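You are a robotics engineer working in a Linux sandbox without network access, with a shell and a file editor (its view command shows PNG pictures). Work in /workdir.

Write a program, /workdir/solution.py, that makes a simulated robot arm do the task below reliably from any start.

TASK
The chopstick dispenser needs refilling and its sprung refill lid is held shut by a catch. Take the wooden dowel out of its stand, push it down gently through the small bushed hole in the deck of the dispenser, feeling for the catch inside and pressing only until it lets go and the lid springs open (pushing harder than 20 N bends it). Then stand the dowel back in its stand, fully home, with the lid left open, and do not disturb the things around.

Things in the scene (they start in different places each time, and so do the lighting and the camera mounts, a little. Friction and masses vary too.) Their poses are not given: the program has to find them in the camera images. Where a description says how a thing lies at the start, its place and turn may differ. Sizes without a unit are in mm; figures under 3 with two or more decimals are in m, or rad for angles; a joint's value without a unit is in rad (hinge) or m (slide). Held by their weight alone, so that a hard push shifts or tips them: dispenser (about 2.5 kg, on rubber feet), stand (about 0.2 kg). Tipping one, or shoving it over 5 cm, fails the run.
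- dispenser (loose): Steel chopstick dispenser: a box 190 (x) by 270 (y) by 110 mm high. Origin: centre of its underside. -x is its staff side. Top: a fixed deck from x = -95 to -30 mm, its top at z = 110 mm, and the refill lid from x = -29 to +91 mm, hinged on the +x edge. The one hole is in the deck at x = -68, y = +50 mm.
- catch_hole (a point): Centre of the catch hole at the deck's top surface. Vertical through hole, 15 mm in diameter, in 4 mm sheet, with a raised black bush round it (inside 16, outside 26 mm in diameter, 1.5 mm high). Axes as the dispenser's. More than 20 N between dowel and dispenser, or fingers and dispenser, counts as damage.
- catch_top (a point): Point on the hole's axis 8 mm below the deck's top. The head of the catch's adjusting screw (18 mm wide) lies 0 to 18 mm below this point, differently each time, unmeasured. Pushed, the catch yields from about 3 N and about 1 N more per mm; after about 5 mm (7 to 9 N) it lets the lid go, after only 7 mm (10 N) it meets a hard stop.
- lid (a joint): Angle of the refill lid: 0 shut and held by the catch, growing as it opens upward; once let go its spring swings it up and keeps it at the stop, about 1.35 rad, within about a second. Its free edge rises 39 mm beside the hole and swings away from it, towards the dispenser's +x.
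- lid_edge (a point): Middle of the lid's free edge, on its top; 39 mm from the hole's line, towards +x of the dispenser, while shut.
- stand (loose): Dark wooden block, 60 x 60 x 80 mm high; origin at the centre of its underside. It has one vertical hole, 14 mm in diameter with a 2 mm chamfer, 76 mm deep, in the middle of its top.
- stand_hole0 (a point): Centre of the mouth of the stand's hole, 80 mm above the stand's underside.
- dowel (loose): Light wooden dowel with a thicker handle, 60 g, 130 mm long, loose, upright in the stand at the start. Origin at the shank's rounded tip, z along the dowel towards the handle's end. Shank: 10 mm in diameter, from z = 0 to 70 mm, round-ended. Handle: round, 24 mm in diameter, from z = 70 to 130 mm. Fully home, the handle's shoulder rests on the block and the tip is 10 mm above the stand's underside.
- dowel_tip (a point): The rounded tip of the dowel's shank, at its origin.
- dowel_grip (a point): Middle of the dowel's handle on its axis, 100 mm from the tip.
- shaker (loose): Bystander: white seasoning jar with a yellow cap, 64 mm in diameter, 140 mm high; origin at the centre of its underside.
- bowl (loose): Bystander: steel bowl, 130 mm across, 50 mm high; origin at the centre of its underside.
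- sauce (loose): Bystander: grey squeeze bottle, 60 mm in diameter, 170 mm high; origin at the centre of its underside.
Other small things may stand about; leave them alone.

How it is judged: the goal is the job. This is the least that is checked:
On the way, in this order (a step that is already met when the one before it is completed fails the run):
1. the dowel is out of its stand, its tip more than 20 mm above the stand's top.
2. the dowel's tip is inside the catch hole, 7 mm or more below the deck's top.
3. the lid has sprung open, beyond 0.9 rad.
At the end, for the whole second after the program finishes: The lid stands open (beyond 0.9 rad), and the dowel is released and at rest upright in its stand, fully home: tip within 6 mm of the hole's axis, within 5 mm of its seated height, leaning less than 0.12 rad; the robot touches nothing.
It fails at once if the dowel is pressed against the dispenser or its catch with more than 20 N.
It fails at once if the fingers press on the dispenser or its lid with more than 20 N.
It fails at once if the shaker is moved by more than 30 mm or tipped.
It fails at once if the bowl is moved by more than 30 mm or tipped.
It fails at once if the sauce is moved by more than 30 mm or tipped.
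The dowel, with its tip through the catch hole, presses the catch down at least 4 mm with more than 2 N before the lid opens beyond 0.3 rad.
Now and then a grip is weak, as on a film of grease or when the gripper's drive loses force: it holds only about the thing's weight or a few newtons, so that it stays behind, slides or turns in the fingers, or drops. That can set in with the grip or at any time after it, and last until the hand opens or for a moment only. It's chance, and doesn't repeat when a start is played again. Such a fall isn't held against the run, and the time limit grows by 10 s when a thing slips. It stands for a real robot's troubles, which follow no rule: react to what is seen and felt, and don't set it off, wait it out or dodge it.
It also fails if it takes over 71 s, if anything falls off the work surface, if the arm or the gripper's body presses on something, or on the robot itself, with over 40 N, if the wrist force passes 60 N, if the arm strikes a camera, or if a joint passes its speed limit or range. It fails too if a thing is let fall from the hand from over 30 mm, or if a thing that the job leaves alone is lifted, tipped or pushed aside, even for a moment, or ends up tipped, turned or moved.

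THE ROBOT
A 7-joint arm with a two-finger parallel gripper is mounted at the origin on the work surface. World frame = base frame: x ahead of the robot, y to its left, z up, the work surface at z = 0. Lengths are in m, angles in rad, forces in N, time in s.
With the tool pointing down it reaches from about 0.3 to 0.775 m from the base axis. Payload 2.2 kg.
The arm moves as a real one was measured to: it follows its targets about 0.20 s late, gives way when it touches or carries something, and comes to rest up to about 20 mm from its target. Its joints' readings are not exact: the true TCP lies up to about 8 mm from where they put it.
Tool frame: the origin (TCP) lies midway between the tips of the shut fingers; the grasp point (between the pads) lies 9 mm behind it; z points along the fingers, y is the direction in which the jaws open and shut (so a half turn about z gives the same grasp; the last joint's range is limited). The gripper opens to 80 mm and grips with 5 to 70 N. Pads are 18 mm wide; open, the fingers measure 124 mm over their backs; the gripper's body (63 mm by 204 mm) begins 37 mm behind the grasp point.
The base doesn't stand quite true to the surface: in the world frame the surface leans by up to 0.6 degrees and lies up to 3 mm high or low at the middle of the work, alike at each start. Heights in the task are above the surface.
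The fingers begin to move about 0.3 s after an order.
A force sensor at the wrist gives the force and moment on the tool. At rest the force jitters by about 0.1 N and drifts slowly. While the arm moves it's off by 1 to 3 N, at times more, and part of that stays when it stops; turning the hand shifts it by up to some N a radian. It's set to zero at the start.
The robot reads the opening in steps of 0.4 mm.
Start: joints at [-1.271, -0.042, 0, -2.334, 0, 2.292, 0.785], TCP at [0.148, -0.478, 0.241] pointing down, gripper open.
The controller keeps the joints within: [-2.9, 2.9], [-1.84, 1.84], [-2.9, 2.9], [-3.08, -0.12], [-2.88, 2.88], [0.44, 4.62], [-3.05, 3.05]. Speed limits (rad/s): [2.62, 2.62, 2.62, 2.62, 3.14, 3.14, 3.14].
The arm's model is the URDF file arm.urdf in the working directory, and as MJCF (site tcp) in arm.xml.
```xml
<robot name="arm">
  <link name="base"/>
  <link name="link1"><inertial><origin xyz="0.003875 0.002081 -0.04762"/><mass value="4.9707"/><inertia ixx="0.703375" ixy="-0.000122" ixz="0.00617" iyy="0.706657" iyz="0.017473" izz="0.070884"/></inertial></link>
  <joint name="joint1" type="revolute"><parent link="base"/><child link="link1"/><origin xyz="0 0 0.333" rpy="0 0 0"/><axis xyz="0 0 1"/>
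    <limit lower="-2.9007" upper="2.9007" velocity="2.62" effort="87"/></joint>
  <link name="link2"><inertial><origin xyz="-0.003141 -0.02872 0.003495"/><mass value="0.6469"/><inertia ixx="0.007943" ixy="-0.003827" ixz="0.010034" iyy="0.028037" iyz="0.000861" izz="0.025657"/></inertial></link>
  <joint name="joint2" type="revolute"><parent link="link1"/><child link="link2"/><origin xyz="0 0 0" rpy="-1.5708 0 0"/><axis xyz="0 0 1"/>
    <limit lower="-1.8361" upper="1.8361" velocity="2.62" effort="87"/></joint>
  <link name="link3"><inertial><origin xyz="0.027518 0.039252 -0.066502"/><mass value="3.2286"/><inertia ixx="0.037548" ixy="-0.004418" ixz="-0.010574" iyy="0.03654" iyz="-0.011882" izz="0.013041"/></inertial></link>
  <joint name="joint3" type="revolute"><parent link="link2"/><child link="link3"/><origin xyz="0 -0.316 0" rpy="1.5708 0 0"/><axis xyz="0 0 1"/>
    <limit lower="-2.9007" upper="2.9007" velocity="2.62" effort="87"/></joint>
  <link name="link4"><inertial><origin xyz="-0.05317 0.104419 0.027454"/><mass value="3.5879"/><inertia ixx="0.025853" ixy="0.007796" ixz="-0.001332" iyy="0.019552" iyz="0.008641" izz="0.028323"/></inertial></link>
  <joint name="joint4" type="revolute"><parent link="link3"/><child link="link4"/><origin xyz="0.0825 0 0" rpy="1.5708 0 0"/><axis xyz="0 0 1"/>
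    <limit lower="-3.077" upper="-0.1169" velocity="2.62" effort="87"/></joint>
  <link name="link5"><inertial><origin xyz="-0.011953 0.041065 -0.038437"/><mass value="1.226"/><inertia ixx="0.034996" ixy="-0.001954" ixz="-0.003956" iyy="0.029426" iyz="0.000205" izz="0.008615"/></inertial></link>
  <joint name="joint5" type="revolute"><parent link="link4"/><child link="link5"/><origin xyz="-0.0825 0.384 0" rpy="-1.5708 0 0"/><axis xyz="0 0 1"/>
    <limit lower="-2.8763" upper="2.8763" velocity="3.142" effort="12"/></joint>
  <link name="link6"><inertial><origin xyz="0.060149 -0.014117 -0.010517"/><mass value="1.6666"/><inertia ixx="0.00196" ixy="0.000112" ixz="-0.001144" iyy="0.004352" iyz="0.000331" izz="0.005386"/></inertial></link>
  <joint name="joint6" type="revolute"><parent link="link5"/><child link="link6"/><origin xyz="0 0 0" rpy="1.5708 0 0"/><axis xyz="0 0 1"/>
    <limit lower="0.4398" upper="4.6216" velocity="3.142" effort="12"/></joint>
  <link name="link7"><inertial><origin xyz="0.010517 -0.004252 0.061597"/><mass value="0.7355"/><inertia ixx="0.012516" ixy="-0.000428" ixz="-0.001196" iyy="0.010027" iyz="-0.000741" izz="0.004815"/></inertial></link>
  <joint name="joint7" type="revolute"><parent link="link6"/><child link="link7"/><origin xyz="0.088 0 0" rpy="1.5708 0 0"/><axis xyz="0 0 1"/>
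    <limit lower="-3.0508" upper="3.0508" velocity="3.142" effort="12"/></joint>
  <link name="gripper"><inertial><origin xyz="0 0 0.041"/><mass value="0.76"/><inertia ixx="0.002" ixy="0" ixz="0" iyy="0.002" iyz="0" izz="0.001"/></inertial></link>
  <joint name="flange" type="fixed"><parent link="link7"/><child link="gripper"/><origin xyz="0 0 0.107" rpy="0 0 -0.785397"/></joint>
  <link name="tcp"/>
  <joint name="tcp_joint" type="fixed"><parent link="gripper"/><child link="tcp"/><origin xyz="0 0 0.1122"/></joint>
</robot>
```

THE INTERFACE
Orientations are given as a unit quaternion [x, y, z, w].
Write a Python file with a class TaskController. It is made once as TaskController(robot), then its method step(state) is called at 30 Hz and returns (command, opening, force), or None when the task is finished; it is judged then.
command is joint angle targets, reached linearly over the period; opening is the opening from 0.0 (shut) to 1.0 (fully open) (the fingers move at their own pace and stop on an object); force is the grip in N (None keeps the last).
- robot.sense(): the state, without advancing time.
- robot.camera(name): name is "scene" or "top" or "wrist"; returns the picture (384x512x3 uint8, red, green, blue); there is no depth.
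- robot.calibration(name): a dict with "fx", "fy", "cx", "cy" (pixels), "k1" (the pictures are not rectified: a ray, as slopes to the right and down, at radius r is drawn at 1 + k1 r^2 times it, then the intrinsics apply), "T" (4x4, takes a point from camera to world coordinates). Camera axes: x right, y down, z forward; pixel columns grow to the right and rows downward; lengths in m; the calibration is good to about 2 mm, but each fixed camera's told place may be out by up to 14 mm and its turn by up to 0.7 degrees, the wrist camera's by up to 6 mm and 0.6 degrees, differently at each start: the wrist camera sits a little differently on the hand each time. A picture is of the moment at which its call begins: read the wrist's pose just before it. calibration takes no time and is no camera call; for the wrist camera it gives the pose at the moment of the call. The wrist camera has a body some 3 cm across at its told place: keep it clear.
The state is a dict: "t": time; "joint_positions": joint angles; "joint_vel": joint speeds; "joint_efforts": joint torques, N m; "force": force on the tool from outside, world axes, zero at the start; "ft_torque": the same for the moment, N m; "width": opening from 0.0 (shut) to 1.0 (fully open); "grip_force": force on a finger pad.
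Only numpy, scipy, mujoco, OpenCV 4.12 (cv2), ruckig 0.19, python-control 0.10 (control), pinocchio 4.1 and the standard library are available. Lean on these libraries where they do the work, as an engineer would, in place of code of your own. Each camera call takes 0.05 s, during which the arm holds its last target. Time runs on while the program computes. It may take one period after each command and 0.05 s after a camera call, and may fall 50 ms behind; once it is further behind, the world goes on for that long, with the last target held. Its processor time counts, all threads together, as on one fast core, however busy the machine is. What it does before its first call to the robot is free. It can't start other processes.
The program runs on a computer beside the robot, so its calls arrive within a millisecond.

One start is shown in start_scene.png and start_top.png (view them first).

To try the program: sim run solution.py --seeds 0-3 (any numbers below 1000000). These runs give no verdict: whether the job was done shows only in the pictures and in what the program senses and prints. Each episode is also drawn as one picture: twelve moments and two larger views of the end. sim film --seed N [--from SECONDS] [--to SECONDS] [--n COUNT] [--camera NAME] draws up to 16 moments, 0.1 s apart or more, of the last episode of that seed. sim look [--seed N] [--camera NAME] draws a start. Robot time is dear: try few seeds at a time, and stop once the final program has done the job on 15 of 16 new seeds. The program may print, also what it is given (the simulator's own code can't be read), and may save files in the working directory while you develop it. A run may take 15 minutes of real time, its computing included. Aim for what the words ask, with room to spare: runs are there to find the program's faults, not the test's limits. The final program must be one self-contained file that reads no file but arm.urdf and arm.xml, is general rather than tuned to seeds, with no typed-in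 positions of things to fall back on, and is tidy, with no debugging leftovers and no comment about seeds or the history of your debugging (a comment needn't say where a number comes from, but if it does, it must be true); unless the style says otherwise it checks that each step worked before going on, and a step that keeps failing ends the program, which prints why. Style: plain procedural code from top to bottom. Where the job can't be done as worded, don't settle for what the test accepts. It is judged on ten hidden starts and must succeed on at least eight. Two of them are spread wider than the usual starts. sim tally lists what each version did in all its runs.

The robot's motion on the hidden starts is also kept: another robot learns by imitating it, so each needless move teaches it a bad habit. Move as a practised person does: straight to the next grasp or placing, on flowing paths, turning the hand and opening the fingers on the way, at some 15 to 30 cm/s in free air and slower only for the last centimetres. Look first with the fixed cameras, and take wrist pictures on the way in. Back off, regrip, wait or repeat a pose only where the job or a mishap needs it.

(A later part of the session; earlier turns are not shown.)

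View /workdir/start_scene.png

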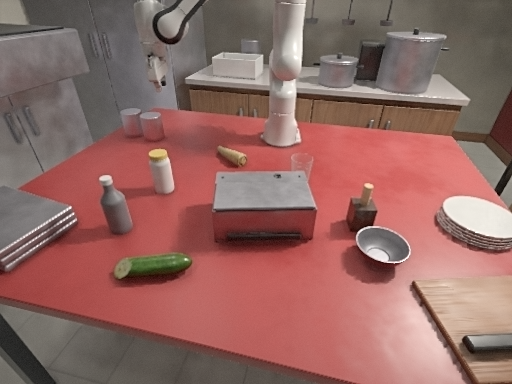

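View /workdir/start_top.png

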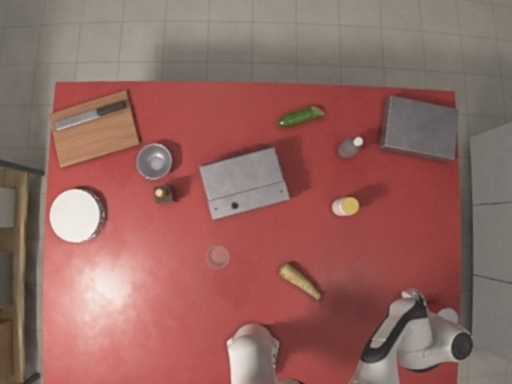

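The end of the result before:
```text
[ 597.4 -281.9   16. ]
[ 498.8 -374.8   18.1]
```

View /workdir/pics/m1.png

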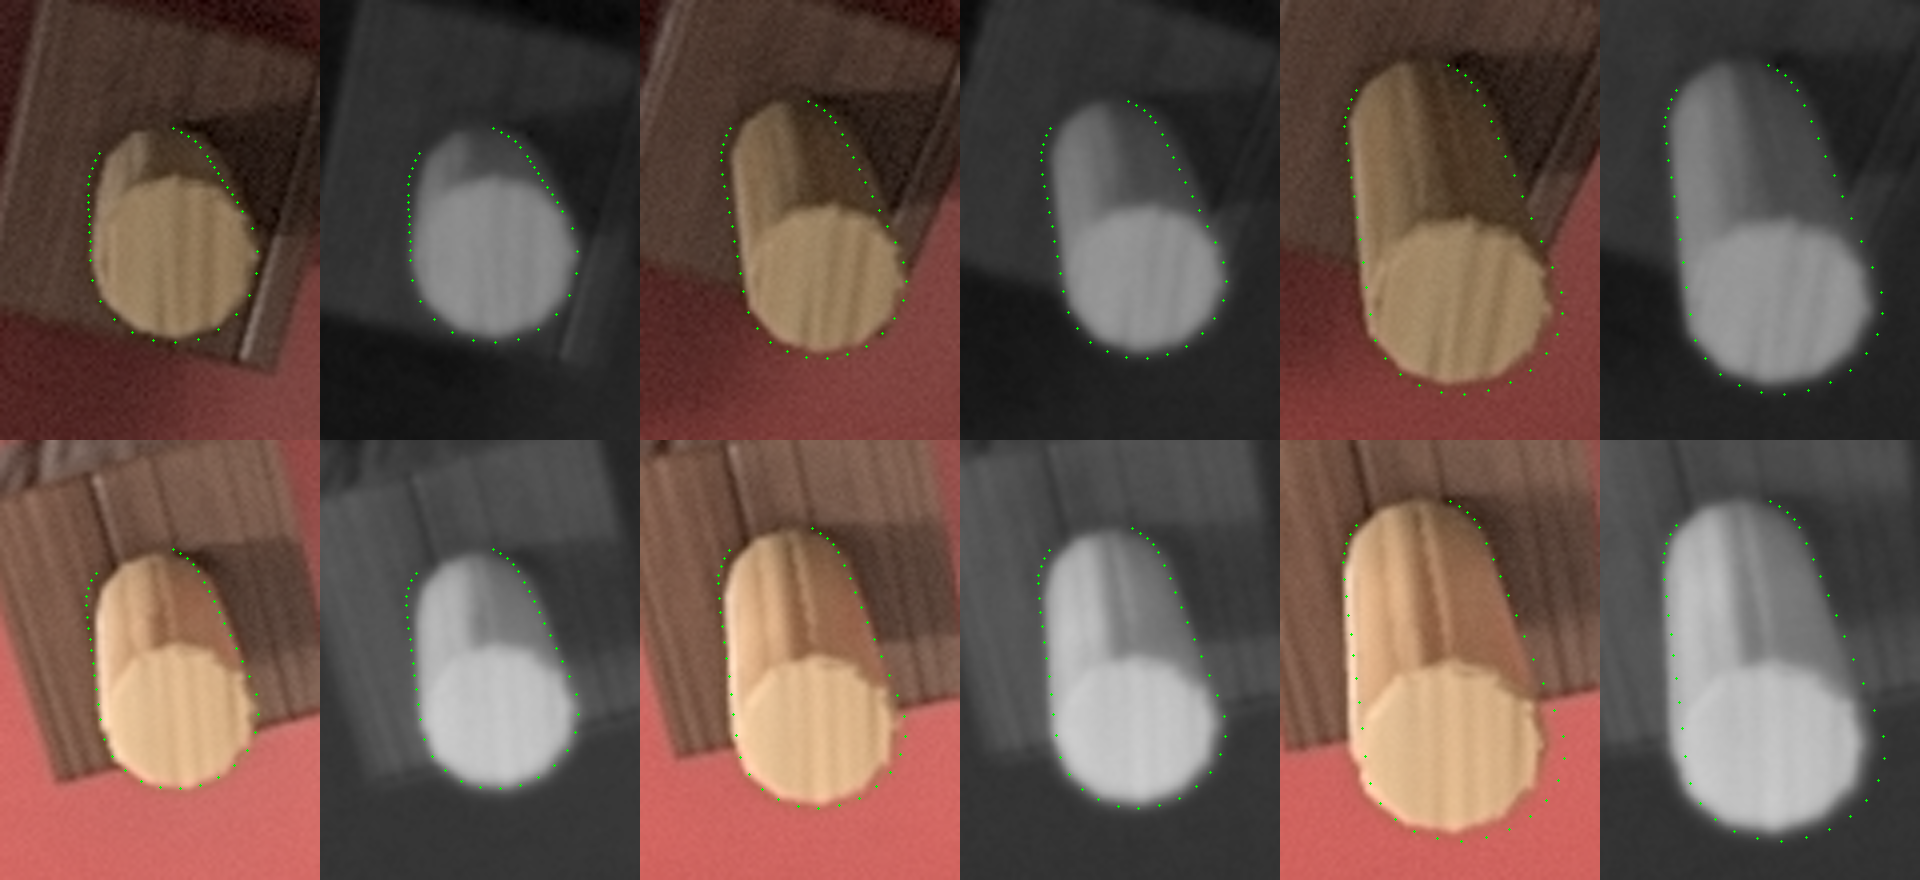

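```bash
cd /workdir; cat > dev/a9.py <<'E'
import sys;sys.path.insert(0,'dev');from a7 import *
from scipy.optimize import least_squares
from scipy.spatial.transform import Rotation as Rot
for k in sys.argv[1:]:
    R,P=load(k);m=R['mount'];h=R['world']['hole'];print('RUN',h*1e3);obs=[]
    for p in P[2:]:
        v=mkview(p,m);x=S.see_dark_circle(v,h,.013,.008,.05)
        if x is not None:
            o=v.cal['T'][:3,3];d=x-o;J=S.kinematics(p[1]['joint_positions'])[1];vel=J[:3]@p[1]['joint_vel']
            print('%.2f'%p[1]['t'],d*1e3,vel*1e3,(x-h)*1e3,(o+d*(h[2]-o[2])/d[2]-h)[:2]*1e3);obs.append((v.cal['T'],(d@v.cal['T'][:3,:3]),vel))
    for use in ([0,0,0,0],[1,1,1,0],[0,0,0,1],[1,1,1,1]):
        def res(z):
            r=[]
            for T,d,vel in obs:
                e=Rot.from_rotvec(z[3:6]*use[:3]).apply((z[:3]-T[:3,3]+vel*z[6]*use[3])@T[:3,:3]);r+=[*(320*(e[:2]/e[2]-d[:2]/d[2]))]
            return np.r_[r,z[3:]*10]
        s=least_squares(res,np.r_[h,0,0,0,0]);print(use,(s.x[:3]-h)*1e3,s.x[3:]*1e3,'%.2f'%np.std(s.fun))
E
python3 dev/a9.py -2 -1
```

```text
RUN [557.8  10.5 117. ]
5.56 [-104.7  160.  -212.1] [-23.9 272.1  -1.7] [-2.4 -2.8 -5.6] [ 0.4 -7. ]
5.67 [-101.2  128.1 -209.7] [-26.2 279.9  -3.4] [-1.6 -3.  -3.7] [ 0.2 -5.3]
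5.79 [ -98.1   97.1 -208.8] [-25.3 278.7   0.9] [-1.2 -2.5 -2.9] [ 0.2 -3.8]
5.91 [ -94.5   66.1 -207.4] [-29.1 271.6   0.8] [-0.6 -2.3 -1.4] [ 0.1 -2.7]
6.03 [ -91.5   37.2 -207.9] [-26.4 249.1   2.9] [-0.6 -1.5 -1.5] [ 0.1 -1.7]
6.14 [ -88.4   12.5 -207.7] [-27.4 195.5   1.2] [-0.4 -1.  -1.1] [ 0.1 -1.1]
6.26 [ -85.5   -5.4 -206.5] [-27.2 133.7 -25.7] [-0.4 -0.6 -1. ] [ 0.  -0.6]
6.38 [ -82.4  -16.  -201.6] [-22.6  69.8 -33.7] [ 0.2 -0.3  0.3] [ 0.  -0.3]
6.49 [ -80.8  -20.  -197.7] [ -8.5  19.7 -31.9] [ 0.2 -0.   0.5] [ 0.  -0.1]
6.61 [ -80.3  -20.3 -194.6] [ -6.9  -1.3 -32. ] [0.1 0.2 0.1] [-0.   0.2]
6.72 [ -79.5  -20.1 -190.3] [ -6.7   1.3 -34.7] [0.2 0.3 0.7] [-0.1  0.2]
6.84 [ -79.4  -19.8 -186.2] [ -1.7  -0.3 -50.4] [0.  0.5 0.3] [-0.1  0.5]
6.96 [ -79.7  -19.8 -181.2] [  0.3   1.6 -41. ] [-0.2  0.7 -0.2] [-0.1  0.7]
7.08 [ -79.6  -20.  -177.2] [ -0.7   3.6 -24.2] [-0.1  0.8  0.2] [-0.1  0.8]
7.19 [ -79.6  -20.  -174.6] [ -0.3   1.3 -18.8] [-0.1  1.   0.2] [-0.2  0.9]
7.31 [ -79.7  -19.9 -172.3] [  0.6  -0.8 -18.8] [-0.   1.1  0.4] [-0.2  1.1]
7.42 [ -79.8  -19.8 -170.4] [ -1.   1. -19.] [-0.2  1.1  0.1] [-0.2  1.1]
7.54 [ -79.5  -19.7 -167.7] [  0.   -2.3 -18.8] [0.1 1.2 0.5] [-0.2  1.2]
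7.66 [ -79.5  -19.7 -165.2] [ -0.3  -0.1 -21.2] [0.1 1.2 0.6] [-0.2  1.1]
7.78 [ -80.   -19.5 -163.6] [  0.3  -0.6 -19.9] [-0.3  1.3 -0.1] [-0.2  1.3]
7.89 [ -80.   -19.5 -161. ] [ -0.2   1.6 -19.9] [-0.2  1.4  0.1] [-0.3  1.4]
8.01 [ -79.7  -19.4 -158.3] [ -0.1   0.9 -19.8] [0.  1.5 0.5] [-0.3  1.4]
8.12 [ -80.   -19.3 -156.6] [ -0.2   0.9 -19.2] [-0.3  1.6 -0.1] [-0.2  1.6]
8.24 [ -79.7  -19.1 -153.5] [ -0.7  -0.9 -19.8] [0.  1.7 0.7] [-0.3  1.6]
8.36 [ -79.5  -19.  -150.8] [  0.5  -1.3 -19.3] [0.3 1.9 1.1] [-0.3  1.7]
8.47 [ -79.7  -19.  -149. ] [ -1.3  -0.4 -19.8] [-0.   1.9  0.6] [-0.3  1.8]
8.59 [ -79.6  -18.9 -146.4] [ -1.   -0.3 -20.3] [0.1 2.  0.8] [-0.4  1.8]
8.71 [ -80.1  -18.8 -145.5] [4.8 0.5 3.4] [-0.2  2.   0.4] [-0.4  2. ]
8.82 [ -80.1  -18.8 -145.6] [ 0.5 -0.4 -0.5] [-0.2  2.   0.4] [-0.4  2. ]
8.94 [ -80.1  -18.8 -145.6] [-0.   0.5 -0.7] [-0.2  2.   0.4] [-0.4  2. ]
9.06 [ -79.9  -18.9 -144.7] [ -2.7  -1.4 -12. ] [-0.2  2.   0.5] [-0.5  1.9]
9.18 [ -79.6  -18.8 -143.3] [ 1.3 -0.4 -4. ] [0.  2.1 0.8] [-0.4  2. ]
9.29 [ -80.   -18.9 -143.6] [-0.3 -0.2 -3.4] [-0.3  2.   0.2] [-0.4  2. ]
9.41 [ -79.6  -18.8 -142.7] [-0.6  0.9 -3.6] [-0.1  2.1  0.6] [-0.4  2. ]
9.53 [ -79.6  -18.8 -142.2] [ 0.6  1.2 -5.7] [-0.1  2.1  0.5] [-0.4  2. ]
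9.64 [ -79.6  -18.8 -141.3] [ 1.6  0.8 -3.2] [-0.   2.1  0.7] [-0.5  2. ]
9.76 [ -79.8  -18.8 -141.2] [-0.2 -1.1 -5.3] [-0.2  2.1  0.4] [-0.4  2.1]
9.88 [ -79.3  -18.8 -138.9] [ -1.3   1.2 -29.9] [-0.1  2.2  0.5] [-0.4  2.1]
9.99 [ -79.6  -18.7 -137.8] [2.3 0.5 0.9] [0.  2.3 0.9] [-0.5  2.2]
10.11 [ -80.   -18.9 -143.2] [ 0.6 -0.9 72.9] [-0.   2.1  0.6] [-0.3  2.1]
10.22 [ -78.8  -19.3 -151.5] [-7.2  1.3 77.3] [0.2 1.8 0.8] [-0.3  1.7]
10.34 [ -78.3  -19.7 -161.6] [ 1.2  0.1 99.2] [0.1 1.4 0.5] [-0.2  1.4]
10.56 [ -79.9  -20.5 -186.9] [ 12.3  -6.6 122.3] [0.1 0.5 0.2] [-0.   0.5]
10.78 [ -82.3   -9.9 -204.4] [  20.3 -120.4   26.8] [ 0.1 -0.5  0.1] [ 0.  -0.5]
10.99 [ -86.3   28.1 -207.4] [  22.4 -241.4   -9.2] [-0.7 -1.1 -1.7] [-0.  -1.3]
11.21 [ -93.1   83.1 -206.6] [  29.8 -272.3   -6.5] [-1.4 -1.8 -3. ] [-0. -3.]
11.32 [ -96.7  114.6 -207.1] [  29.4 -283.3    1.1] [-1.7 -2.2 -3.7] [ 0.  -4.2]
11.44 [ -99.7  145.5 -207.8] [  24.6 -282.6    3. ] [-1.8 -3.  -4.1] [ 0.2 -5.9]
[0, 0, 0, 0] [-4.5  0.4 -8.6] [0. 0. 0. 0.] 0.93
[1, 1, 1, 0] [-3.   8.8 -1.3] [11.6 41.1 -6.9  0. ] 0.16
[0, 0, 0, 1] [-4.5  0.4 -8.6] [ 0.   0.   0.  -1.1] 0.92
[1, 1, 1, 1] [-3.1  8.8 -1.3] [11.7 40.9 -6.9 -0.4] 0.16
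RUN [475.  143.8 116.3]
6.10 [ -83.5  144.7 -217.8] [-16.2 274.8   0.5] [-2.3 -4.1 -3.3] [-1.  -6.3]
6.22 [ -81.   112.5 -216.8] [-17.5 282.7  -0.1] [-1.7 -3.5 -2.4] [-0.8 -4.7]
6.33 [ -78.8   80.8 -216.3] [-19.9 278.1   2.3] [-1.3 -2.6 -1.8] [-0.7 -3.3]
6.45 [ -76.8   49.9 -215.8] [  0.2 263.4   0.5] [-0.8 -1.9 -1.3] [-0.3 -2.2]
6.57 [ -76.9   21.9 -215.8] [  4.3 226.4  -2.1] [-0.6 -1.2 -1.1] [-0.2 -1.3]
6.68 [ -77.    -0.5 -214.8] [ -1.  163.  -19.4] [-0.4 -0.8 -1. ] [-0.  -0.8]
6.80 [ -76.6  -15.5 -210.4] [  1.2  94.6 -33.8] [ 0.2 -0.5  0.1] [ 0.1 -0.5]
6.92 [ -77.1  -22.9 -206.2] [  5.8  33.7 -35.2] [ 0.2 -0.2  0.3] [ 0.1 -0.3]
7.03 [ -77.7  -24.8 -201.6] [  6.4   2.3 -38.4] [0.3 0.1 0.7] [ 0. -0.]
7.15 [ -78.5  -24.9 -197.4] [  1.5   2.  -41.4] [0.1 0.2 0.4] [-0.   0.1]
7.27 [ -78.4  -24.6 -191.9] [ -3.6  -1.  -40.7] [0.3 0.5 1.1] [-0.2  0.3]
7.38 [ -78.4  -24.4 -187. ] [ -1.3   2.9 -45.9] [0.2 0.7 0.8] [-0.2  0.5]
7.50 [ -78.6  -24.7 -183.3] [ -0.2   2.7 -25. ] [-0.2  0.8  0.3] [-0.3  0.7]
7.62 [ -78.4  -24.7 -180.5] [ -1.4   0.8 -21. ] [-0.1  0.9  0.5] [-0.3  0.8]
7.73 [ -78.6  -24.6 -178.2] [ -0.2   0.8 -20.3] [-0.2  1.   0.2] [-0.3  0.9]
7.85 [ -78.5  -24.5 -175.2] [  0.8  -0.3 -20.8] [-0.1  1.1  0.8] [-0.4  1. ]
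7.97 [ -78.8  -24.4 -173.2] [  0.3   2.  -18.9] [-0.2  1.1  0.5] [-0.4  1. ]
8.08 [ -79.   -24.4 -171.5] [ -0.1  -0.6 -19.8] [-0.5  1.1 -0.1] [-0.4  1.1]
8.20 [ -78.9  -24.2 -168.8] [ -0.4  -1.5 -19.5] [-0.3  1.3  0.4] [-0.5  1.2]
8.32 [ -79.   -24.1 -166.9] [ -0.7  -0.3 -20.9] [-0.5  1.3 -0. ] [-0.5  1.3]
8.43 [ -78.8  -24.  -164. ] [ -1.3   0.4 -21.4] [-0.3  1.4  0.6] [-0.6  1.4]
8.55 [ -78.6  -23.8 -161.2] [ -1.1  -1.1 -21.1] [-0.   1.6  1. ] [-0.5  1.5]
8.67 [ -79.3  -23.9 -160.8] [ 3.2  1.3 -0.4] [-0.5  1.6  0.3] [-0.6  1.5]
8.78 [ -79.6  -24.  -161.1] [-0.2  2.3 -1.9] [-0.7  1.5 -0.1] [-0.6  1.5]
8.90 [ -79.4  -24.  -160.8] [-1.1  0.7 -1.4] [-0.6  1.5  0.1] [-0.6  1.5]
9.02 [ -79.   -23.8 -159.8] [-2.4 -1.2 -9.3] [-0.3  1.7  0.5] [-0.6  1.6]
9.13 [ -79.1  -23.8 -158.7] [ 1.   1.6 -4.1] [-0.5  1.6  0.5] [-0.7  1.6]
9.25 [ -79.   -23.7 -158.2] [-0.1 -0.4 -3.1] [-0.3  1.7  0.7] [-0.7  1.6]
9.37 [ -79.1  -23.8 -157.9] [-1.2 -0.6 -5.8] [-0.5  1.6  0.4] [-0.8  1.6]
9.48 [ -79.1  -23.7 -157.4] [ 0.8 -1.4 -5.4] [-0.5  1.7  0.3] [-0.7  1.7]
9.60 [ -79.   -23.7 -156.3] [ 0.6  3.3 -4. ] [-0.4  1.7  0.8] [-0.8  1.6]
9.72 [ -79.3  -23.8 -156.2] [-0.1 -0.1 -5. ] [-0.7  1.6  0.2] [-0.8  1.6]
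9.83 [ -78.9  -23.6 -153.4] [ 6.1  3.3 -5. ] [-0.5  1.8  0.5] [-0.8  1.7]
9.95 [ -79.2  -23.7 -153.7] [2.4 1.3 2.4] [-0.5  1.8  0.6] [-0.8  1.7]
10.07 [ -79.6  -23.9 -159. ] [ 1.4  1.2 71.1] [-0.7  1.6  0.1] [-0.7  1.6]
10.18 [ -78.3  -23.9 -167.4] [-13.1  -3.7  73.3] [-0.4  1.4  0.2] [-0.5  1.4]
10.40 [ -77.3  -24.5 -186.4] [  3.8   0.8 106.1] [-0.2  0.6  0.1] [-0.3  0.6]
10.62 [ -79.1  -17.4 -205.7] [ 11.7 -98.1  50.2] [ 0.1 -0.3 -0.2] [ 0.1 -0.3]
10.83 [ -81.9   18.4 -212.2] [   6.5 -233.     1.7] [-0.5 -1.2 -0.8] [-0.2 -1.2]
11.05 [ -84.1   74.6 -210.3] [   9.1 -270.1   -9.6] [-1.1 -2.4 -1.5] [-0.5 -2.9]
11.27 [ -87.2  133.4 -211.9] [  11.9 -274.5    3.6] [-2.3 -3.6 -3.2] [-0.9 -5.7]
[0, 0, 0, 0] [-4.3 -0.1 -8.4] [0. 0. 0. 0.] 0.84
[1, 1, 1, 0] [-5.7  8.8 -1.1] [21.1 42.1 -6.3  0. ] 0.13
[0, 0, 0, 1] [-4.3 -0.1 -8.4] [ 0.   0.   0.  -0.6] 0.84
[1, 1, 1, 1] [-5.7  8.8 -1. ] [21.3 42.  -6.3 -0.3] 0.13
```

```bash
cd /workdir; cat > dev/exp3.py <<'E'
import sys,pickle,time,importlib.util,numpy as np
spec=importlib.util.spec_from_file_location('sol','/workdir/solution.py');S=importlib.util.module_from_spec(spec);spec.loader.exec_module(S)
def script(r):
    a=S.make_arm(r);w=S.survey(a);a.mount=S.find_mount(a);P=[];cam=r.camera
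    h=w.hole[:2]
    for dx,dy,z,yaw,p,ro in ((0,0,.24,0,0,0),(.06,.12,.24,0,0,0),(-.08,0,.3,.9,0,0),(0,0,.19,1.7,0,0),(.0,0,.24,0,-.5,0),(0,-.05,.24,-1.3,0,0),(-.03,0,.24,-.5,.3,.3),(-.1,0,.22,0,0,-.35),(0,0,.17,0,0,0)):
        S.go_across(a,h+[dx,dy],[yaw,p,ro]);S.go_height(a,z,duration=a.across.end-a.clock)
        while a.clock<a.across.end+.1:
            yield from S.wait(a,.2)
            if a.state['t']>2.: P.append(('wrist',r.sense(),r.calibration('wrist'),r.camera('wrist')));S.read_state(a)
    pickle.dump((P[:100],a.mount,w.hole),open('data/e3_%d.pkl'%time.time_ns(),'wb'))
class TaskController:
    def __init__(s,r): s.g=script(r)
    def step(s,st): return next(s.g,None)
E
sim run dev/exp3.py --seeds 2,11,30
cat > dev/a10.py <<'E'
import sys;sys.path.insert(0,'dev');from a7 import *
from scipy.optimize import least_squares
from scipy.spatial.transform import Rotation as Rot
O=[]
for f in sorted(glob.glob('data/e3_*')):
    P,m,h=pickle.load(open(f,'rb'));obs=[];reach=.05
    for p in P:
        v=mkview(p,m);x=S.see_dark_circle(v,h,.013,reach,.05)
        if x is not None and abs(x[2]-.113)<.02:
            h=np.r_[x[:2],.114];reach=.02;T=v.cal['T'];obs.append((p[1]['joint_positions'],(x-T[:3,3])@T[:3,:3],p[1]['joint_vel']))
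    O.append((obs,m,h));print(len(P),len(obs))
    def res(z):
        r=[];M=m.copy();M[:3,:3]=Rot.from_rotvec(z[10:13]).as_matrix()@m[:3,:3];M[:3,3]+=z[13:16]
        for q,d,_ in obs:
            T=S.kinematics(q+z[3:10])[0]@M;e=(z[:3]-T[:3,3])@T[:3,:3];r+=[*(320*(e[:2]/e[2]-d[:2]/d[2])),100*(e[2]-d[2])]
        return np.r_[r,z[3:10]/.03*.3,z[10:13]/.007*.3,z[13:]/.0015*.3]
    s=least_squares(res,np.r_[h,np.zeros(13)],loss='soft_l1',f_scale=.5);sd=.3*np.sqrt(np.diag(np.linalg.inv(s.jac.T@s.jac)))
    print(s.x[:3]*1e3,'dq',s.x[3:10]*1e3,'cam',s.x[10:]*1e3,'rms %.2f'%np.std(s.fun),'\n   sd',sd[3:]*1e3)
pickle.dump(O,open('data/obs3.pkl','wb'))
E
python3 dev/a10.py
```

```text
seed 2: ran (20.05 s, 0.23 s of it while the program computed)
  peaks (forces smoothed over 0.04 s; joint_speed as a share of its limit): {'wrist_N': 1.29, 'joint_speed': 0.68}
seed 11: ran (19.8 s, 0.23 s of it while the program computed)
  peaks (forces smoothed over 0.04 s; joint_speed as a share of its limit): {'wrist_N': 1.35, 'joint_speed': 0.57}
seed 30: ran (19.62 s, 0.3 s of it while the program computed)
  peaks (forces smoothed over 0.04 s; joint_speed as a share of its limit): {'wrist_N': 1.31, 'joint_speed': 0.54}
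seed 2 drawn, picture: /workdir/pics/film_48_2.png
seed 11 drawn, picture: /workdir/pics/film_48_11.png
seed 30 drawn, picture: /workdir/pics/film_48_30.png
3 run
65 60
[458.  -16.3 124.5] dq [  0.  -32.2   7.5 -12.4  25.2 -13.4 -16.4] cam [-3.2 -6.5 -0.8  1.4 -0.4  0. ] rms 0.70 
   sd [30.  11.   1.6  4.8  0.5  1.4  6.4  1.3  2.   6.4  0.5  0.6  0.5]
66 59
[554.7   0.2 118.2] dq [  0.   -6.7   6.6  -2.7  24.4 -15.5  -8.2] cam [ 4.9  5.1 -1.1  0.2  0.3 -1.7] rms 0.68 
   sd [30.   9.8  2.6  4.   0.6  1.1  6.4  1.3  1.8  6.4  0.4  0.6  0.4]
67 66
[524.8  71.5 117.4] dq [  0.   -7.3   5.9  -3.2  24.4 -14.1 -13.2] cam [ 0.4 -0.4 -1.   1.1 -0.1 -0.4] rms 0.28 
   sd [30.   4.7  1.7  2.4  0.5  0.9  6.4  0.9  1.4  6.4  0.4  0.6  0.4]
```

```bash
cd /workdir; cat > dev/a11.py <<'E'
import sys;sys.path.insert(0,'dev');from a7 import *
from scipy.optimize import least_squares
from scipy.spatial.transform import Rotation as Rot
O=pickle.load(open('data/obs3.pkl','rb'))
for k in ('-2','-1'):
    R,P=load(k);m=R['mount'];h=R['world']['hole'];obs=[]
    for p in P[2:]:
        v=mkview(p,m);x=S.see_dark_circle(v,h,.013,.008,.05)
        if x is not None and abs(p[1]['force'][2])<2.5: T=v.cal['T'];obs.append((p[1]['joint_positions'],(x-T[:3,3])@T[:3,:3],p[1]['joint_vel']))
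    O.append((obs,m,h))
pickle.dump(O,open('data/obs5.pkl','wb'))
def res(z,split=False):
    r=[];pr=[z[:7]/.03*.3,[z[7]/.02*.3],z[8:11]/.01*.3]
    for i,(obs,m,h) in enumerate(O):
        y=z[11+9*i:20+9*i];M=m.copy();M[:3,:3]=Rot.from_rotvec(y[3:6]+z[8:11]).as_matrix()@m[:3,:3];M[:3,3]+=y[6:];rr=[]
        for q,d,_ in obs:
            T=S.kinematics(q+z[:7])[0]@M;e=(h+y[:3]-T[:3,3])@T[:3,:3];rr.append([*(320*(e[:2]/e[2]-d[:2]/d[2])),200*(e[2]-d[2]*(1+z[7]))])
        r.append(np.array(rr));pr+=[y[3:6]/.005*.3,y[6:]/.001*.3,[(h[2]+y[2]-.1115)/.003*.3]]
    return r if split else np.concatenate([x.ravel() for x in r]+pr)
s=least_squares(res,np.zeros(11+9*len(O)),loss='cauchy',f_scale=.5,x_scale=.01);sd=.3*np.sqrt(np.diag(np.linalg.inv(s.jac.T@s.jac)))
print(s.x[:11]*1e3,'\n',sd[:11]*1e3)
for i,r in enumerate(res(s.x,True)): y=s.x[11+9*i:20+9*i];print((O[i][2]+y[:3])*1e3,y[3:]*1e3,np.median(np.abs(r),0)*10,r.std(0)*10)
import matplotlib; matplotlib.use('Agg'); import matplotlib.pyplot as plt
plt.figure(figsize=(16,5));plt.plot(np.vstack(res(s.x,True)));plt.ylim(-3,3);plt.grid();plt.savefig('pics/m0.png',dpi=90)
q=O[3][0][20][0];A=S.kinematics(q)[0];B=S.kinematics(q+s.x[:7])[0];print((B-A)[:3,3]*1e3,Rot.from_matrix(B[:3,:3]@A[:3,:3].T).as_rotvec()*1e3)
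E
python3 dev/a11.py
```

View /workdir/pics/m0.png

```text
[ -0.    6.9   4.3   3.4  24.2 -15.   -7.1   6.2   3.9   2.2  -3.9] 
 [30.   3.3  1.1  1.7  0.3  0.6  6.1  1.   2.7  3.   6.4]
[457.7 -17.7 112.9] [-3.9 -7.5 -3.9  1.4 -0.5 -0.6] [2.1 2.4 2.9] [9.2 9.2 9.1]
[555.1  -1.1 112.9] [ 3.1  0.4  2.1  1.   0.6 -1.6] [2.2 2.4 3. ] [8.3 9.1 8.2]
[525.   70.6 112.7] [-2.6 -2.3 -3.3  0.9 -0.5 -0.8] [1.5 1.6 1.4] [3.9 3.2 2.8]
[554.   18.  111.9] [ 0.1  3.6 -0.3  0.1  0.   0. ] [0.8 0.4 0.6] [1.3 0.5 1. ]
[469.5 150.4 111.4] [ 4.9  4.1  4.4 -0.   0.   0. ] [0.6 0.4 0.7] [0.8 0.6 1. ]
[-2.9  4.6 -3.7] [17.5 18.9 -6. ]
```

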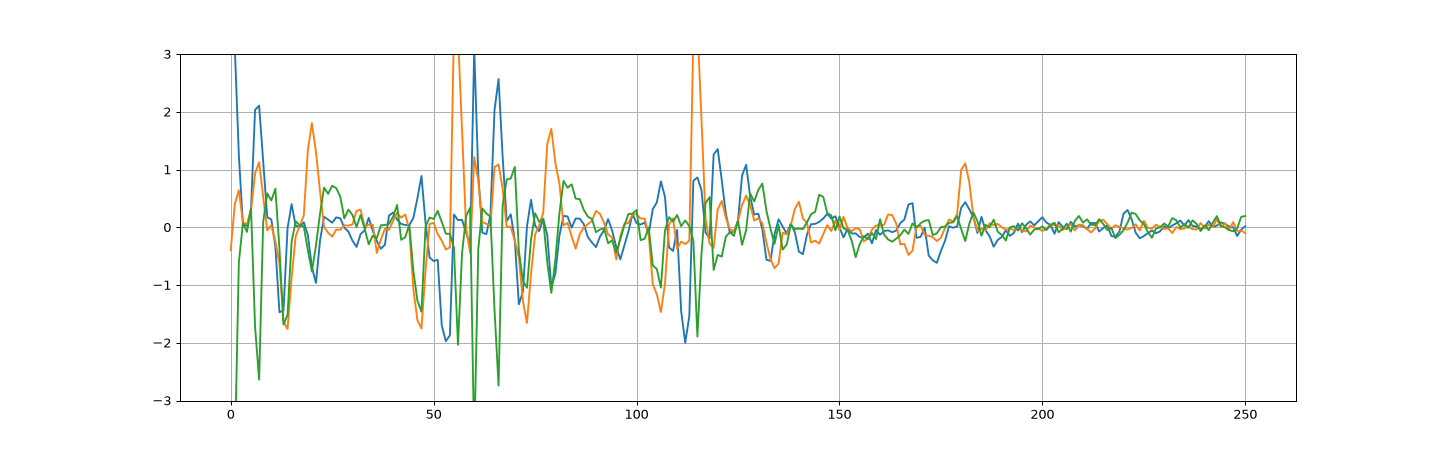

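```bash
cd /workdir; python3 - <<'E'
s=open('solution.py').read()
def rep(a,b,n=1):
    global s
    assert s.count(a)==n,(a,s.count(a)); s=s.replace(a,b)
rep("Places are in the frame of the joint readings.\n","\n".join([""])+"\n") if 0 else None
rep("forces in N. Places are in the frame of the joint readings.","forces in N.")
rep("UNMODELLED_WEIGHT = 3.5\n","JOINT_OFFSET = 1e-3 * np.array([0, 6.9, 4.3, 3.4, 24.2, -15.0, -7.1])  # true angle less reading, as measured\nUNMODELLED_WEIGHT = 3.5\n")
rep("    DATA.qpos[:] = q\n","    DATA.qpos[:] = q + JOINT_OFFSET\n")
rep('''    view = take_view(arm, "wrist")
    mount = view.cal["T"] = np.linalg.inv(view.pose) @ view.cal["T"]
''','''    told_pose = kinematics(arm.state["joint_positions"] - JOINT_OFFSET)[0]
    view = take_view(arm, "wrist")
    mount = view.cal["T"] = np.linalg.inv(told_pose) @ view.cal["T"]
''')
rep('''    view = SimpleNamespace(cal=dict(arm.robot.calibration(name)), pose=arm.pose)
''','''    read_state(arm)
    view = SimpleNamespace(cal=dict(arm.robot.calibration(name)), pose=arm.pose)
''')
rep("BUSH_RADIUS = 0.013\n","BUSH_RADIUS = 0.0131\n")
rep("prior = arm.held * [1, 0, 1, 1, 0]","prior = (arm.held if low else arm.likely_hold) * [1, 0, 1, 1, 0]")
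rep("arm.grasp_pose, arm.first_hold, arm.unseen = arm.pose, arm.held, 0","arm.first_hold = arm.likely_hold = arm.held")
rep('''            slipped = abs(held[2] - arm.held[2]) > 0.003 or abs(held[3] - arm.held[3]) > 0.04
            arm.held = held if slipped else arm.held + 0.4 * (held - arm.held)
''','''            if abs(held[2] - arm.held[2]) > 0.003 or abs(held[3] - arm.held[3]) > 0.04:
                arm.held = arm.likely_hold = held
            else:
                arm.held = arm.held + 0.4 * (held - arm.held)
''')
rep("[0.03, 0.03, 0.002]","[0.03, 0.03, 0.003]")
rep("(0.25 if over_something else 0.5)","(0.3 if over_something else 0.6)")
rep("    if not (rim_round(world, tip) is world.mouth and tip[2] < world.mouth[2] - 0.005):","    if not (world.wants_regrip and rim_round(world, tip) is world.mouth and tip[2] < world.mouth[2] - 0.005):")
rep('''        yield from finish_move(arm)
        go_height(arm, planned_height(arm) - 0.002, 0.1, end_speed=-0.025)
''','''        go_height(arm, planned_height(arm) + 0.004)
        yield from finish_move(arm)
        go_height(arm, planned_height(arm) - 0.004, 0.1, end_speed=-0.025)
        yield from wait(arm, 0.1)
''')
rep("if to_go < 0.006 and (force","if to_go < 0.007 and (force")
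open('solution.py','w').write(s)
E
cat > dev/sum.py <<'E'
import sys;sys.path.insert(0,'dev');from show import *
n=int(sys.argv[1])
for d in sorted(glob.glob('data/run_*'))[-n:]:
    R,_=load(d,False);L=R['log'];g=lambda k:np.array([l[k] for l in L]);t=g('t');ev=R['ev']
    out=d[-5:]+' T%.1f'%t[-1]
    F=g('force');Tq=g('ft_torque');H=g('held');P=g('pose')
    tip=np.array([S.moved(p,S.held_dowel(h)[0]) for p,h in zip(P,H)])
    for i,(te,nm) in enumerate(ev):
        if nm=='/pick_up': out+=' h0%s'%(H[np.searchsorted(t,te)][[0,2]]*1e3)
        if nm=='/carry_to':
            t1=ev[i+1][0] if i+1<len(ev) else 99;m=(t>te)&(t<t1)&~np.isnan(H[:,0]);z=(t>te-.15)&(t<=te);k=np.where(m)[0]
            hole=np.linalg.norm(tip[k[0],:2]-L[k[0]]['hole'][:2])<.02;rim=L[k[0]]['hole' if hole else 'mouth']
            f=F[m]-F[z].mean(0);q=np.linalg.norm((Tq[m]-Tq[z].mean(0))[:,:2],axis=1)/.31;free=np.arange(len(f))<max(np.argmax(f[:,2]>2)-2,1)
            out+=' | %s h%s Fz%.1f rub%.1f/%.1f deep%.1f ease%s'%('HOLE' if hole else 'STAND',H[k[0]]*1e3,f[:,2].max(),q[free].max(),q.max(),(rim[2]-np.nanmin(tip[m,2]))*1e3,(L[k[-1]]['goal'][:2]-L[k[0]]['goal'][:2])*1e3)
    print(out,'z',(R['world']['hole'][2]*1e3).round(1),(R['world']['mouth'][2]*1e3).round(1))
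E
sim run dev/rec.py --seeds 23,7,30,100; python3 dev/sum.py 4
```

```text
seed 23: ran (16.89 s, 0.38 s of it while the program computed)
  peaks (forces smoothed over 0.04 s; joint_speed as a share of its limit): {'wrist_N': 8.02, 'joint_speed': 0.25}
  printed:
    Done: the lid is open and the dowel stands home.
    /workdir/data/run_1799215662980639520 pick_up@0.3 open_lid@4.1 put_back@10.1
seed 7: ran (17.63 s, 0.28 s of it while the program computed)
  peaks (forces smoothed over 0.04 s; joint_speed as a share of its limit): {'wrist_N': 8.1, 'joint_speed': 0.24}
  printed:
    Done: the lid is open and the dowel stands home.
    /workdir/data/run_1799215663671923880 pick_up@0.3 open_lid@3.6 put_back@10.0
seed 30: ran (18.56 s, 0.31 s of it while the program computed)
  peaks (forces smoothed over 0.04 s; joint_speed as a share of its limit): {'wrist_N': 7.95, 'joint_speed': 0.34}
  printed:
    Done: the lid is open and the dowel stands home.
    /workdir/data/run_1799215678786066842 pick_up@0.3 open_lid@5.6 put_back@11.9
seed 100: ran (32.87 s, 0.42 s of it while the program computed)
  peaks (forces smoothed over 0.04 s; joint_speed as a share of its limit): {'wrist_N': 8.13, 'joint_speed': 0.29}
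  printed:
    14.7 s: the dowel does not go into the stand
    18.0 s: the dowel does not go into the stand
    21.4 s: the dowel does not go into the stand
    24.8 s: the dowel does not go into the stand
    28.1 s: the dowel does not go into the stand
    31.4 s: the dowel does not go into the stand
    Stopped: too many mishaps.
    /workdir/data/run_1799215717745764436 pick_up@0.3 open_lid@5.7 put_back@11.0 put_back@14.7 put_back@18.0 put_back@21.4 put_back@24.8 put_back@28.1
seed 7 drawn, picture: /workdir/pics/film_52_7.png
seed 23 drawn, picture: /workdir/pics/film_52_23.png
seed 30 drawn, picture: /workdir/pics/film_52_30.png
seed 100 drawn, picture: /workdir/pics/film_52_100.png
4 run
39520 T15.4 h0[  0.2 104.4] | HOLE h[  0.6   0.6 100.6  -6.4   5.1] Fz9.1 rub0.1/1.3 deep33.8 ease[-0.1 -0. ] | STAND h[  0.7   0.4  99.8 -12.6   5. ] Fz1.2 rub0.1/0.1 deep65.0 ease[0. 0.] z 112.6 76.5
23880 T16.2 h0[  0.1 104.5] | HOLE h[  1.3   0.4 100.2  -2.7   0.6] Fz8.9 rub0.1/1.6 deep25.7 ease[-0.1 -0.1] | STAND h[  1.1   0.2 100.2  -5.6  -0.6] Fz2.4 rub0.1/0.4 deep65.5 ease[0. 0.] z 112.4 77.6
66842 T17.2 h0[  0.3 104.7] | HOLE h[  1.    0.2  99.8 -10.    5.1] Fz9.1 rub0.2/1.6 deep28.7 ease[-0.2  0. ] | STAND h[  1.    0.1  99.5 -15.1   5.6] Fz2.3 rub0.4/0.4 deep64.5 ease[0. 0.] z 111.6 75.7
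64436 T31.4 h0[  0.3 104.4] | HOLE h[ 1.9  0.4 97.4 -7.   0.7] Fz9.2 rub0.1/1.6 deep16.3 ease[-0.1 -0. ] | STAND h[ 2.   0.4 97.4 -9.7  2.9] Fz8.7 rub0.5/2.0 deep62.7 ease[ 0. -0.] | STAND h[ 1.9  0.4 97.8 -7.5  2.5] Fz4.8 rub0.6/0.8 deep62.9 ease[ 0.1 -0. ] | STAND h[  1.6   0.3  97.5 -15.2   2.4] Fz4.7 rub0.6/0.9 deep62.8 ease[ 0.1 -0. ] | STAND h[  2.    0.3  97.3 -11.9   3. ] Fz4.7 rub0.6/0.8 deep62.2 ease[ 0.1 -0. ] | STAND h[  2.1   0.3  97.  -11.4   2.7] Fz4.9 rub0.3/0.9 deep62.4 ease[ 0. -0.] | STAND h[  1.6   0.3  97.7 -10.5   1.9] Fz6.5 rub0.6/0.9 deep63.0 ease[ 0.1 -0. ] z 111.6 75.9
```

```bash
cd /workdir; cat > dev/a12.py <<'E'
import sys;sys.path.insert(0,'dev');from a7 import *
from scipy.optimize import least_squares
def edges(v,L,edge,out,reach=3):
    px=S.project(v.cal,edge);n=S.unit(S.project(v.cal,out)-px);ac=S.span(reach+1,.25);pr=S.sample(L,px[:,None]+ac[:,None]*n[:,None]);d=pr[:,:-8]-pr[:,8:];o=ac[4:-4][d.argmax(1)]
    return px+o[:,None]*n,n,(d.max(1)>8)&(abs(o)<reach)
for k in sys.argv[1:]:
    R,P=load(k);m=R['mount'];ev={}
    for t,n in R['ev']: ev.setdefault(n,t)
    D=[];S.HANDLE_RADIUS=.0118;S.DOWEL_LENGTH=.13
    for i,n,x,q,px in R['fits']:
        if n=='see_free_dowel' and q>.55 and P[i][1]['t']<ev['open_lid']:
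            v=mkview(P[i],m);o=v.cal['T'][:3,3];ol=lambda x:S.dowel_outline(x,np.tile(S.UP,(len(x),1)),o,.07,.2)
            st=R['world']['mouth']-[0,0,.07];st=S.search_outline(v,v.woodiness,ol,st+S.grid(S.span(.008,.002),S.span(.008,.002),[0]));x,q=S.fit_outline(v,v.woodiness,ol,st,st,[.03]*3)
            e,ou=ol(x[None]);D.append((v,o,*edges(v,v.woodiness,e[0],ou[0])));print('%.1f/%.2f'%(x[2]*1e3,q),end=' ')
    def res(z,f):
        S.HANDLE_RADIUS=.0118+z[3]*f[0];S.DOWEL_LENGTH=.13+z[4]*f[1];ax=S.unit(np.r_[z[5:7]*f[2],1])
        return np.concatenate([(((S.project(v.cal,S.dowel_outline((z[:3]+.1*(S.UP-ax))[None],ax[None],o,.07,.2)[0][0])-px)*n).sum(1))[ok] for v,o,px,n,ok in D]+[z[3:]*10])
    print()
    for f in ((0,0,0),(1,0,0),(1,1,0),(1,0,1)):
        s=least_squares(res,np.r_[x,0,0,0,0],args=(f,),loss='cauchy',f_scale=.7,x_scale=.001);print('  ',f,s.x[:3]*1e3,(s.x[3:]*1e4),'%.2f'%np.median(abs(s.fun)),'hole-implied',(R['world']['hole'][2]-.1015)*1e3)
    rays=[(mkview(P[i],m).cal['T'][:3,3],x) for i,n,x,q,px in R['fits'] if n=='see_dark_circle' and q>.65 and ev['put_back']<P[i][1]['t']]
    print('   mouth tri',tri([(o,S.unit(x-o)) for o,x in rays])*1e3)
E
python3 dev/a12.py -4 -3 -2 -1;  python3 dev/show.py -1 4.0 14.6
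```

View /workdir/pics/m1.png

```text
5.3/0.80 6.3/0.73 5.2/0.90 5.0/0.90 5.3/0.90 5.8/0.85 6.7/0.88 
   (0, 0, 0) [ 597.2 -273.1    9.6] [0. 0. 0. 0. 0. 0.] 0.44 hole-implied 11.077389048245081
   (1, 0, 0) [ 597.3 -273.    10.5] [-3.2  0.   0.   0.   0.   0. ] 0.44 hole-implied 11.077389048245081
/workdir/solution.py:377: RuntimeWarning: invalid value encountered in arccos
  return np.arccos(np.minimum(radius / dot(toward, near), 0.9))
Traceback (most recent call last):
  File "/workdir/dev/a12.py", line 20, in <module>
    s=least_squares(res,np.r_[x,0,0,0,0],args=(f,),loss='cauchy',f_scale=.7,x_scale=.001);print('  ',f,s.x[:3]*1e3,(s.x[3:]*1e4),'%.2f'%np.median(abs(s.fun)),'hole-implied',(R['world']['hole'][2]-.1015)*1e3)
  File "/workdir/dev/a12.py", line 17, in res
    return np.concatenate([(((S.project(v.cal,S.dowel_outline((z[:3]+.1*(S.UP-ax))[None],ax[None],o,.07,.2)[0][0])-px)*n).sum(1))[ok] for v,o,px,n,ok in D]+[z[3:]*10])
                              ~~~~~~~~~~~~~~~~~~~~~~~~~~~~~~~~~~~~~~~~~~~~~~~~~~~~~~~~~~~~~~~~~~~~~~~~~~~~~~~~~~~~^~~
ValueError: operands could not be broadcast together with shapes (28,2) (41,2)
```

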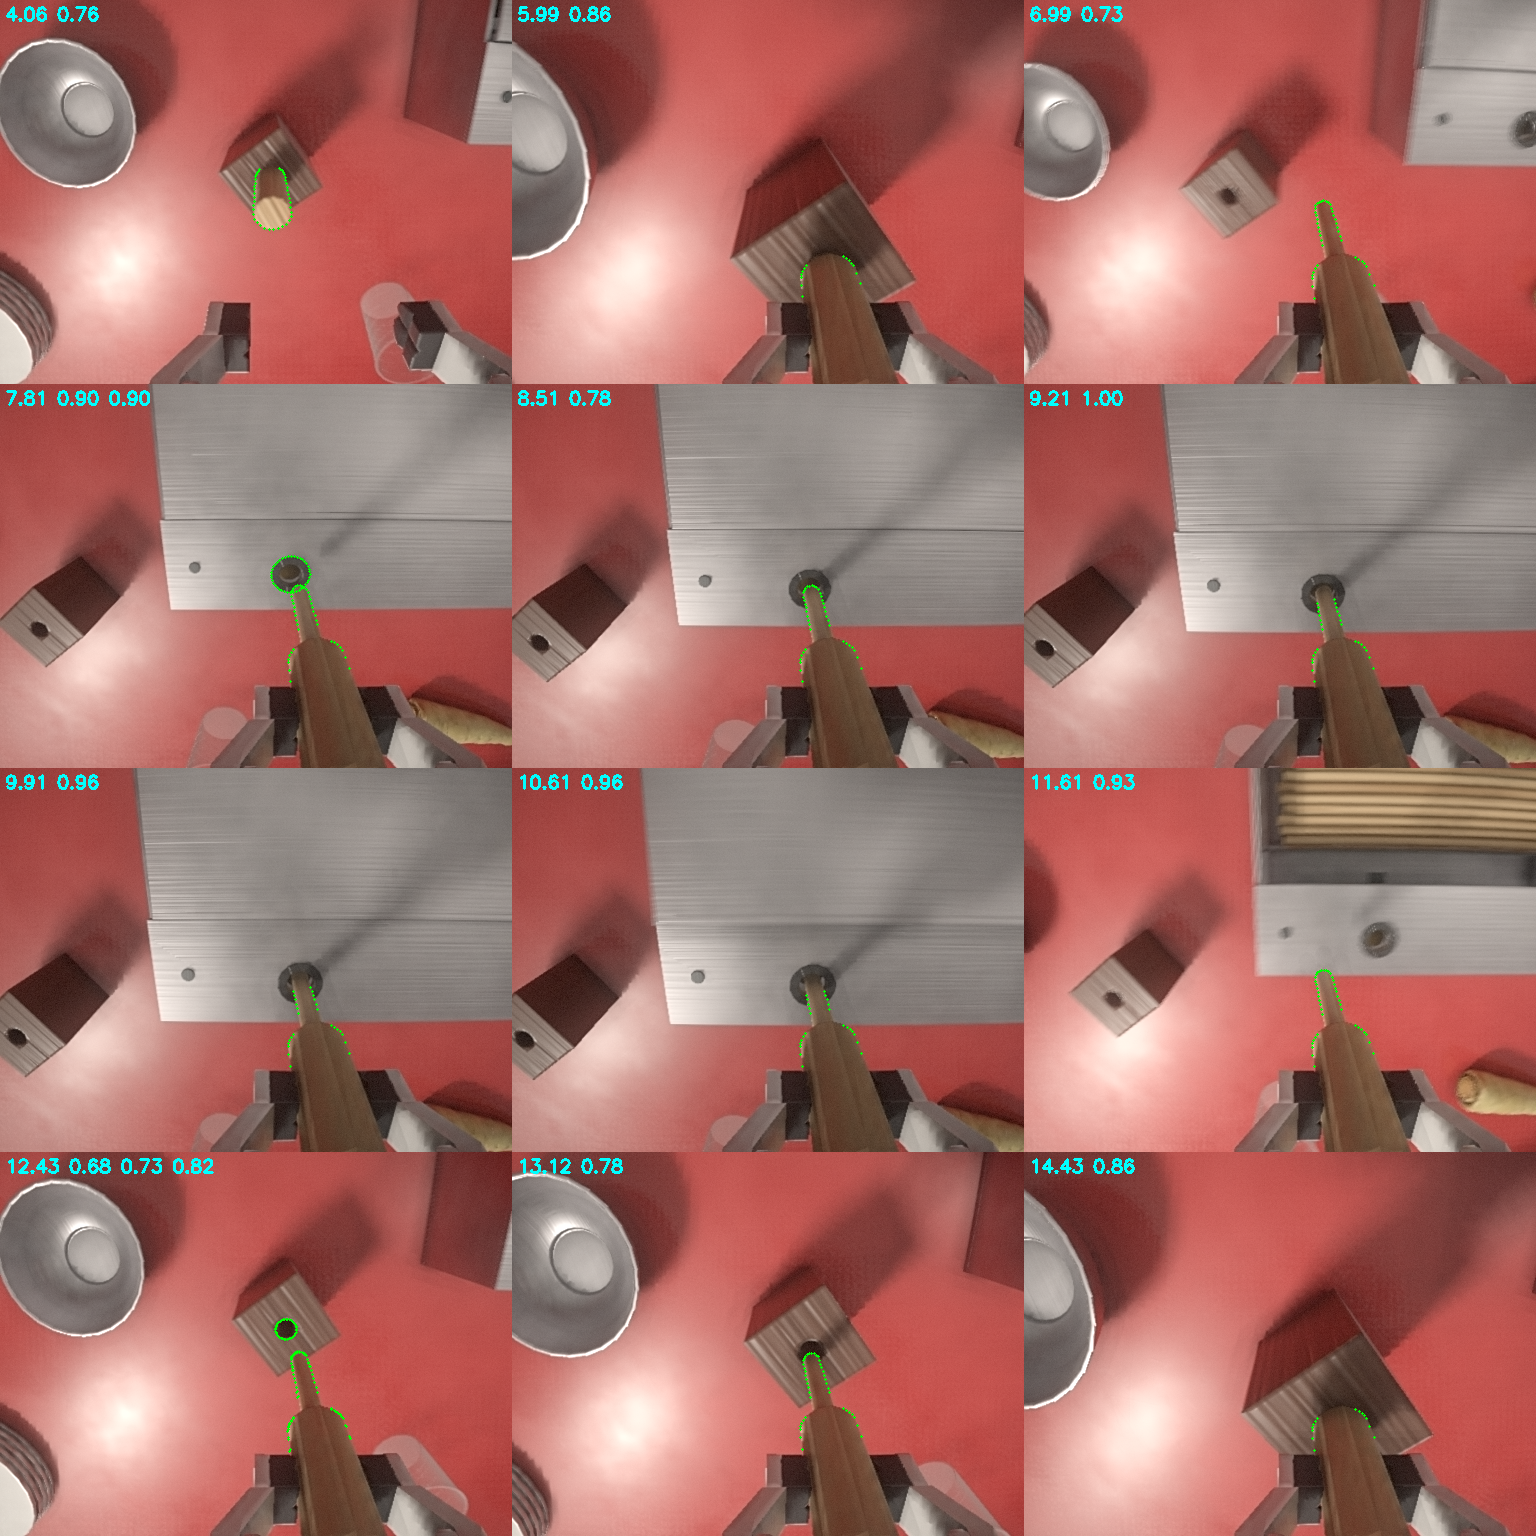

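```bash
cd /workdir; sed -i 's/((0,0,0),(1,0,0),(1,1,0),(1,0,1))/((0,0,0),(1,0,0),(1,0,1))/' dev/a12.py; python3 dev/a12.py -4 -3 -2 -1
```

```text
5.3/0.80 6.3/0.73 5.2/0.90 5.0/0.90 5.3/0.90 5.8/0.85 6.7/0.88 
   (0, 0, 0) [ 597.2 -273.1    9.6] [0. 0. 0. 0. 0. 0.] 0.44 hole-implied 11.077389048245081
   (1, 0, 0) [ 597.3 -273.    10.5] [-3.2  0.   0.   0.   0.   0. ] 0.44 hole-implied 11.077389048245081
   (1, 0, 1) [ 597.1 -273.1   10.4] [ -2.1  -0.  132.4  76.3   0.    0. ] 0.35 hole-implied 11.077389048245081
   mouth tri [ 596.6 -272.5   82.8]
9.0/0.93 10.0/0.95 9.5/0.95 5.9/1.00 6.6/1.00 6.9/0.95 7.9/1.00 7.8/0.98 
   (0, 0, 0) [ 498.5 -366.3    9.9] [0. 0. 0. 0. 0. 0.] 0.43 hole-implied 10.932656268937386
   (1, 0, 0) [ 498.5 -366.2   10.2] [-1.2  0.   0.   0.   0.   0. ] 0.43 hole-implied 10.932656268937386
   (1, 0, 1) [ 397.2 -426.6 -639.8] [ 767.9   -0.  1152.9  519.1    0.     0. ] 21.13 hole-implied 10.932656268937386
   mouth tri [ 498.6 -366.    84.5]
11.9/0.85 15.6/0.78 15.8/0.76 20.7/0.71 27.9/0.68 11.4/0.83 8.3/1.00 5.6/1.00 4.9/1.00 4.7/1.00 5.5/1.00 
   (0, 0, 0) [475.2 317.5  12.4] [0. 0. 0. 0. 0. 0.] 0.77 hole-implied 10.068528740516793
   (1, 0, 0) [475.4 317.4  13.2] [-3.7  0.   0.   0.   0.   0. ] 0.62 hole-implied 10.068528740516793
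   (1, 0, 1) [475.3 317.4  13.5] [ -3.    0.  163.8  27.4   0.    0. ] 0.68 hole-implied 10.068528740516793
   mouth tri [474.5 316.7  84.1]
6.6/0.68 5.9/0.73 6.7/0.78 7.4/0.78 7.1/0.78 6.2/0.80 5.8/0.78 5.7/0.80 
   (0, 0, 0) [546.4 210.7   6.7] [0. 0. 0. 0. 0. 0.] 0.44 hole-implied 10.13258748711704
   (1, 0, 0) [546.6 210.7   7.2] [-0.7  0.   0.   0.   0.   0. ] 0.43 hole-implied 10.13258748711704
   (1, 0, 1) [546.6 210.6   7.6] [  0.1   0.  186.9  17.5   0.    0. ] 0.39 hole-implied 10.13258748711704
   mouth tri [542.3 211.9  84.3]
/workdir/solution.py:377: RuntimeWarning: invalid value encountered in arccos
  return np.arccos(np.minimum(radius / dot(toward, near), 0.9))
```

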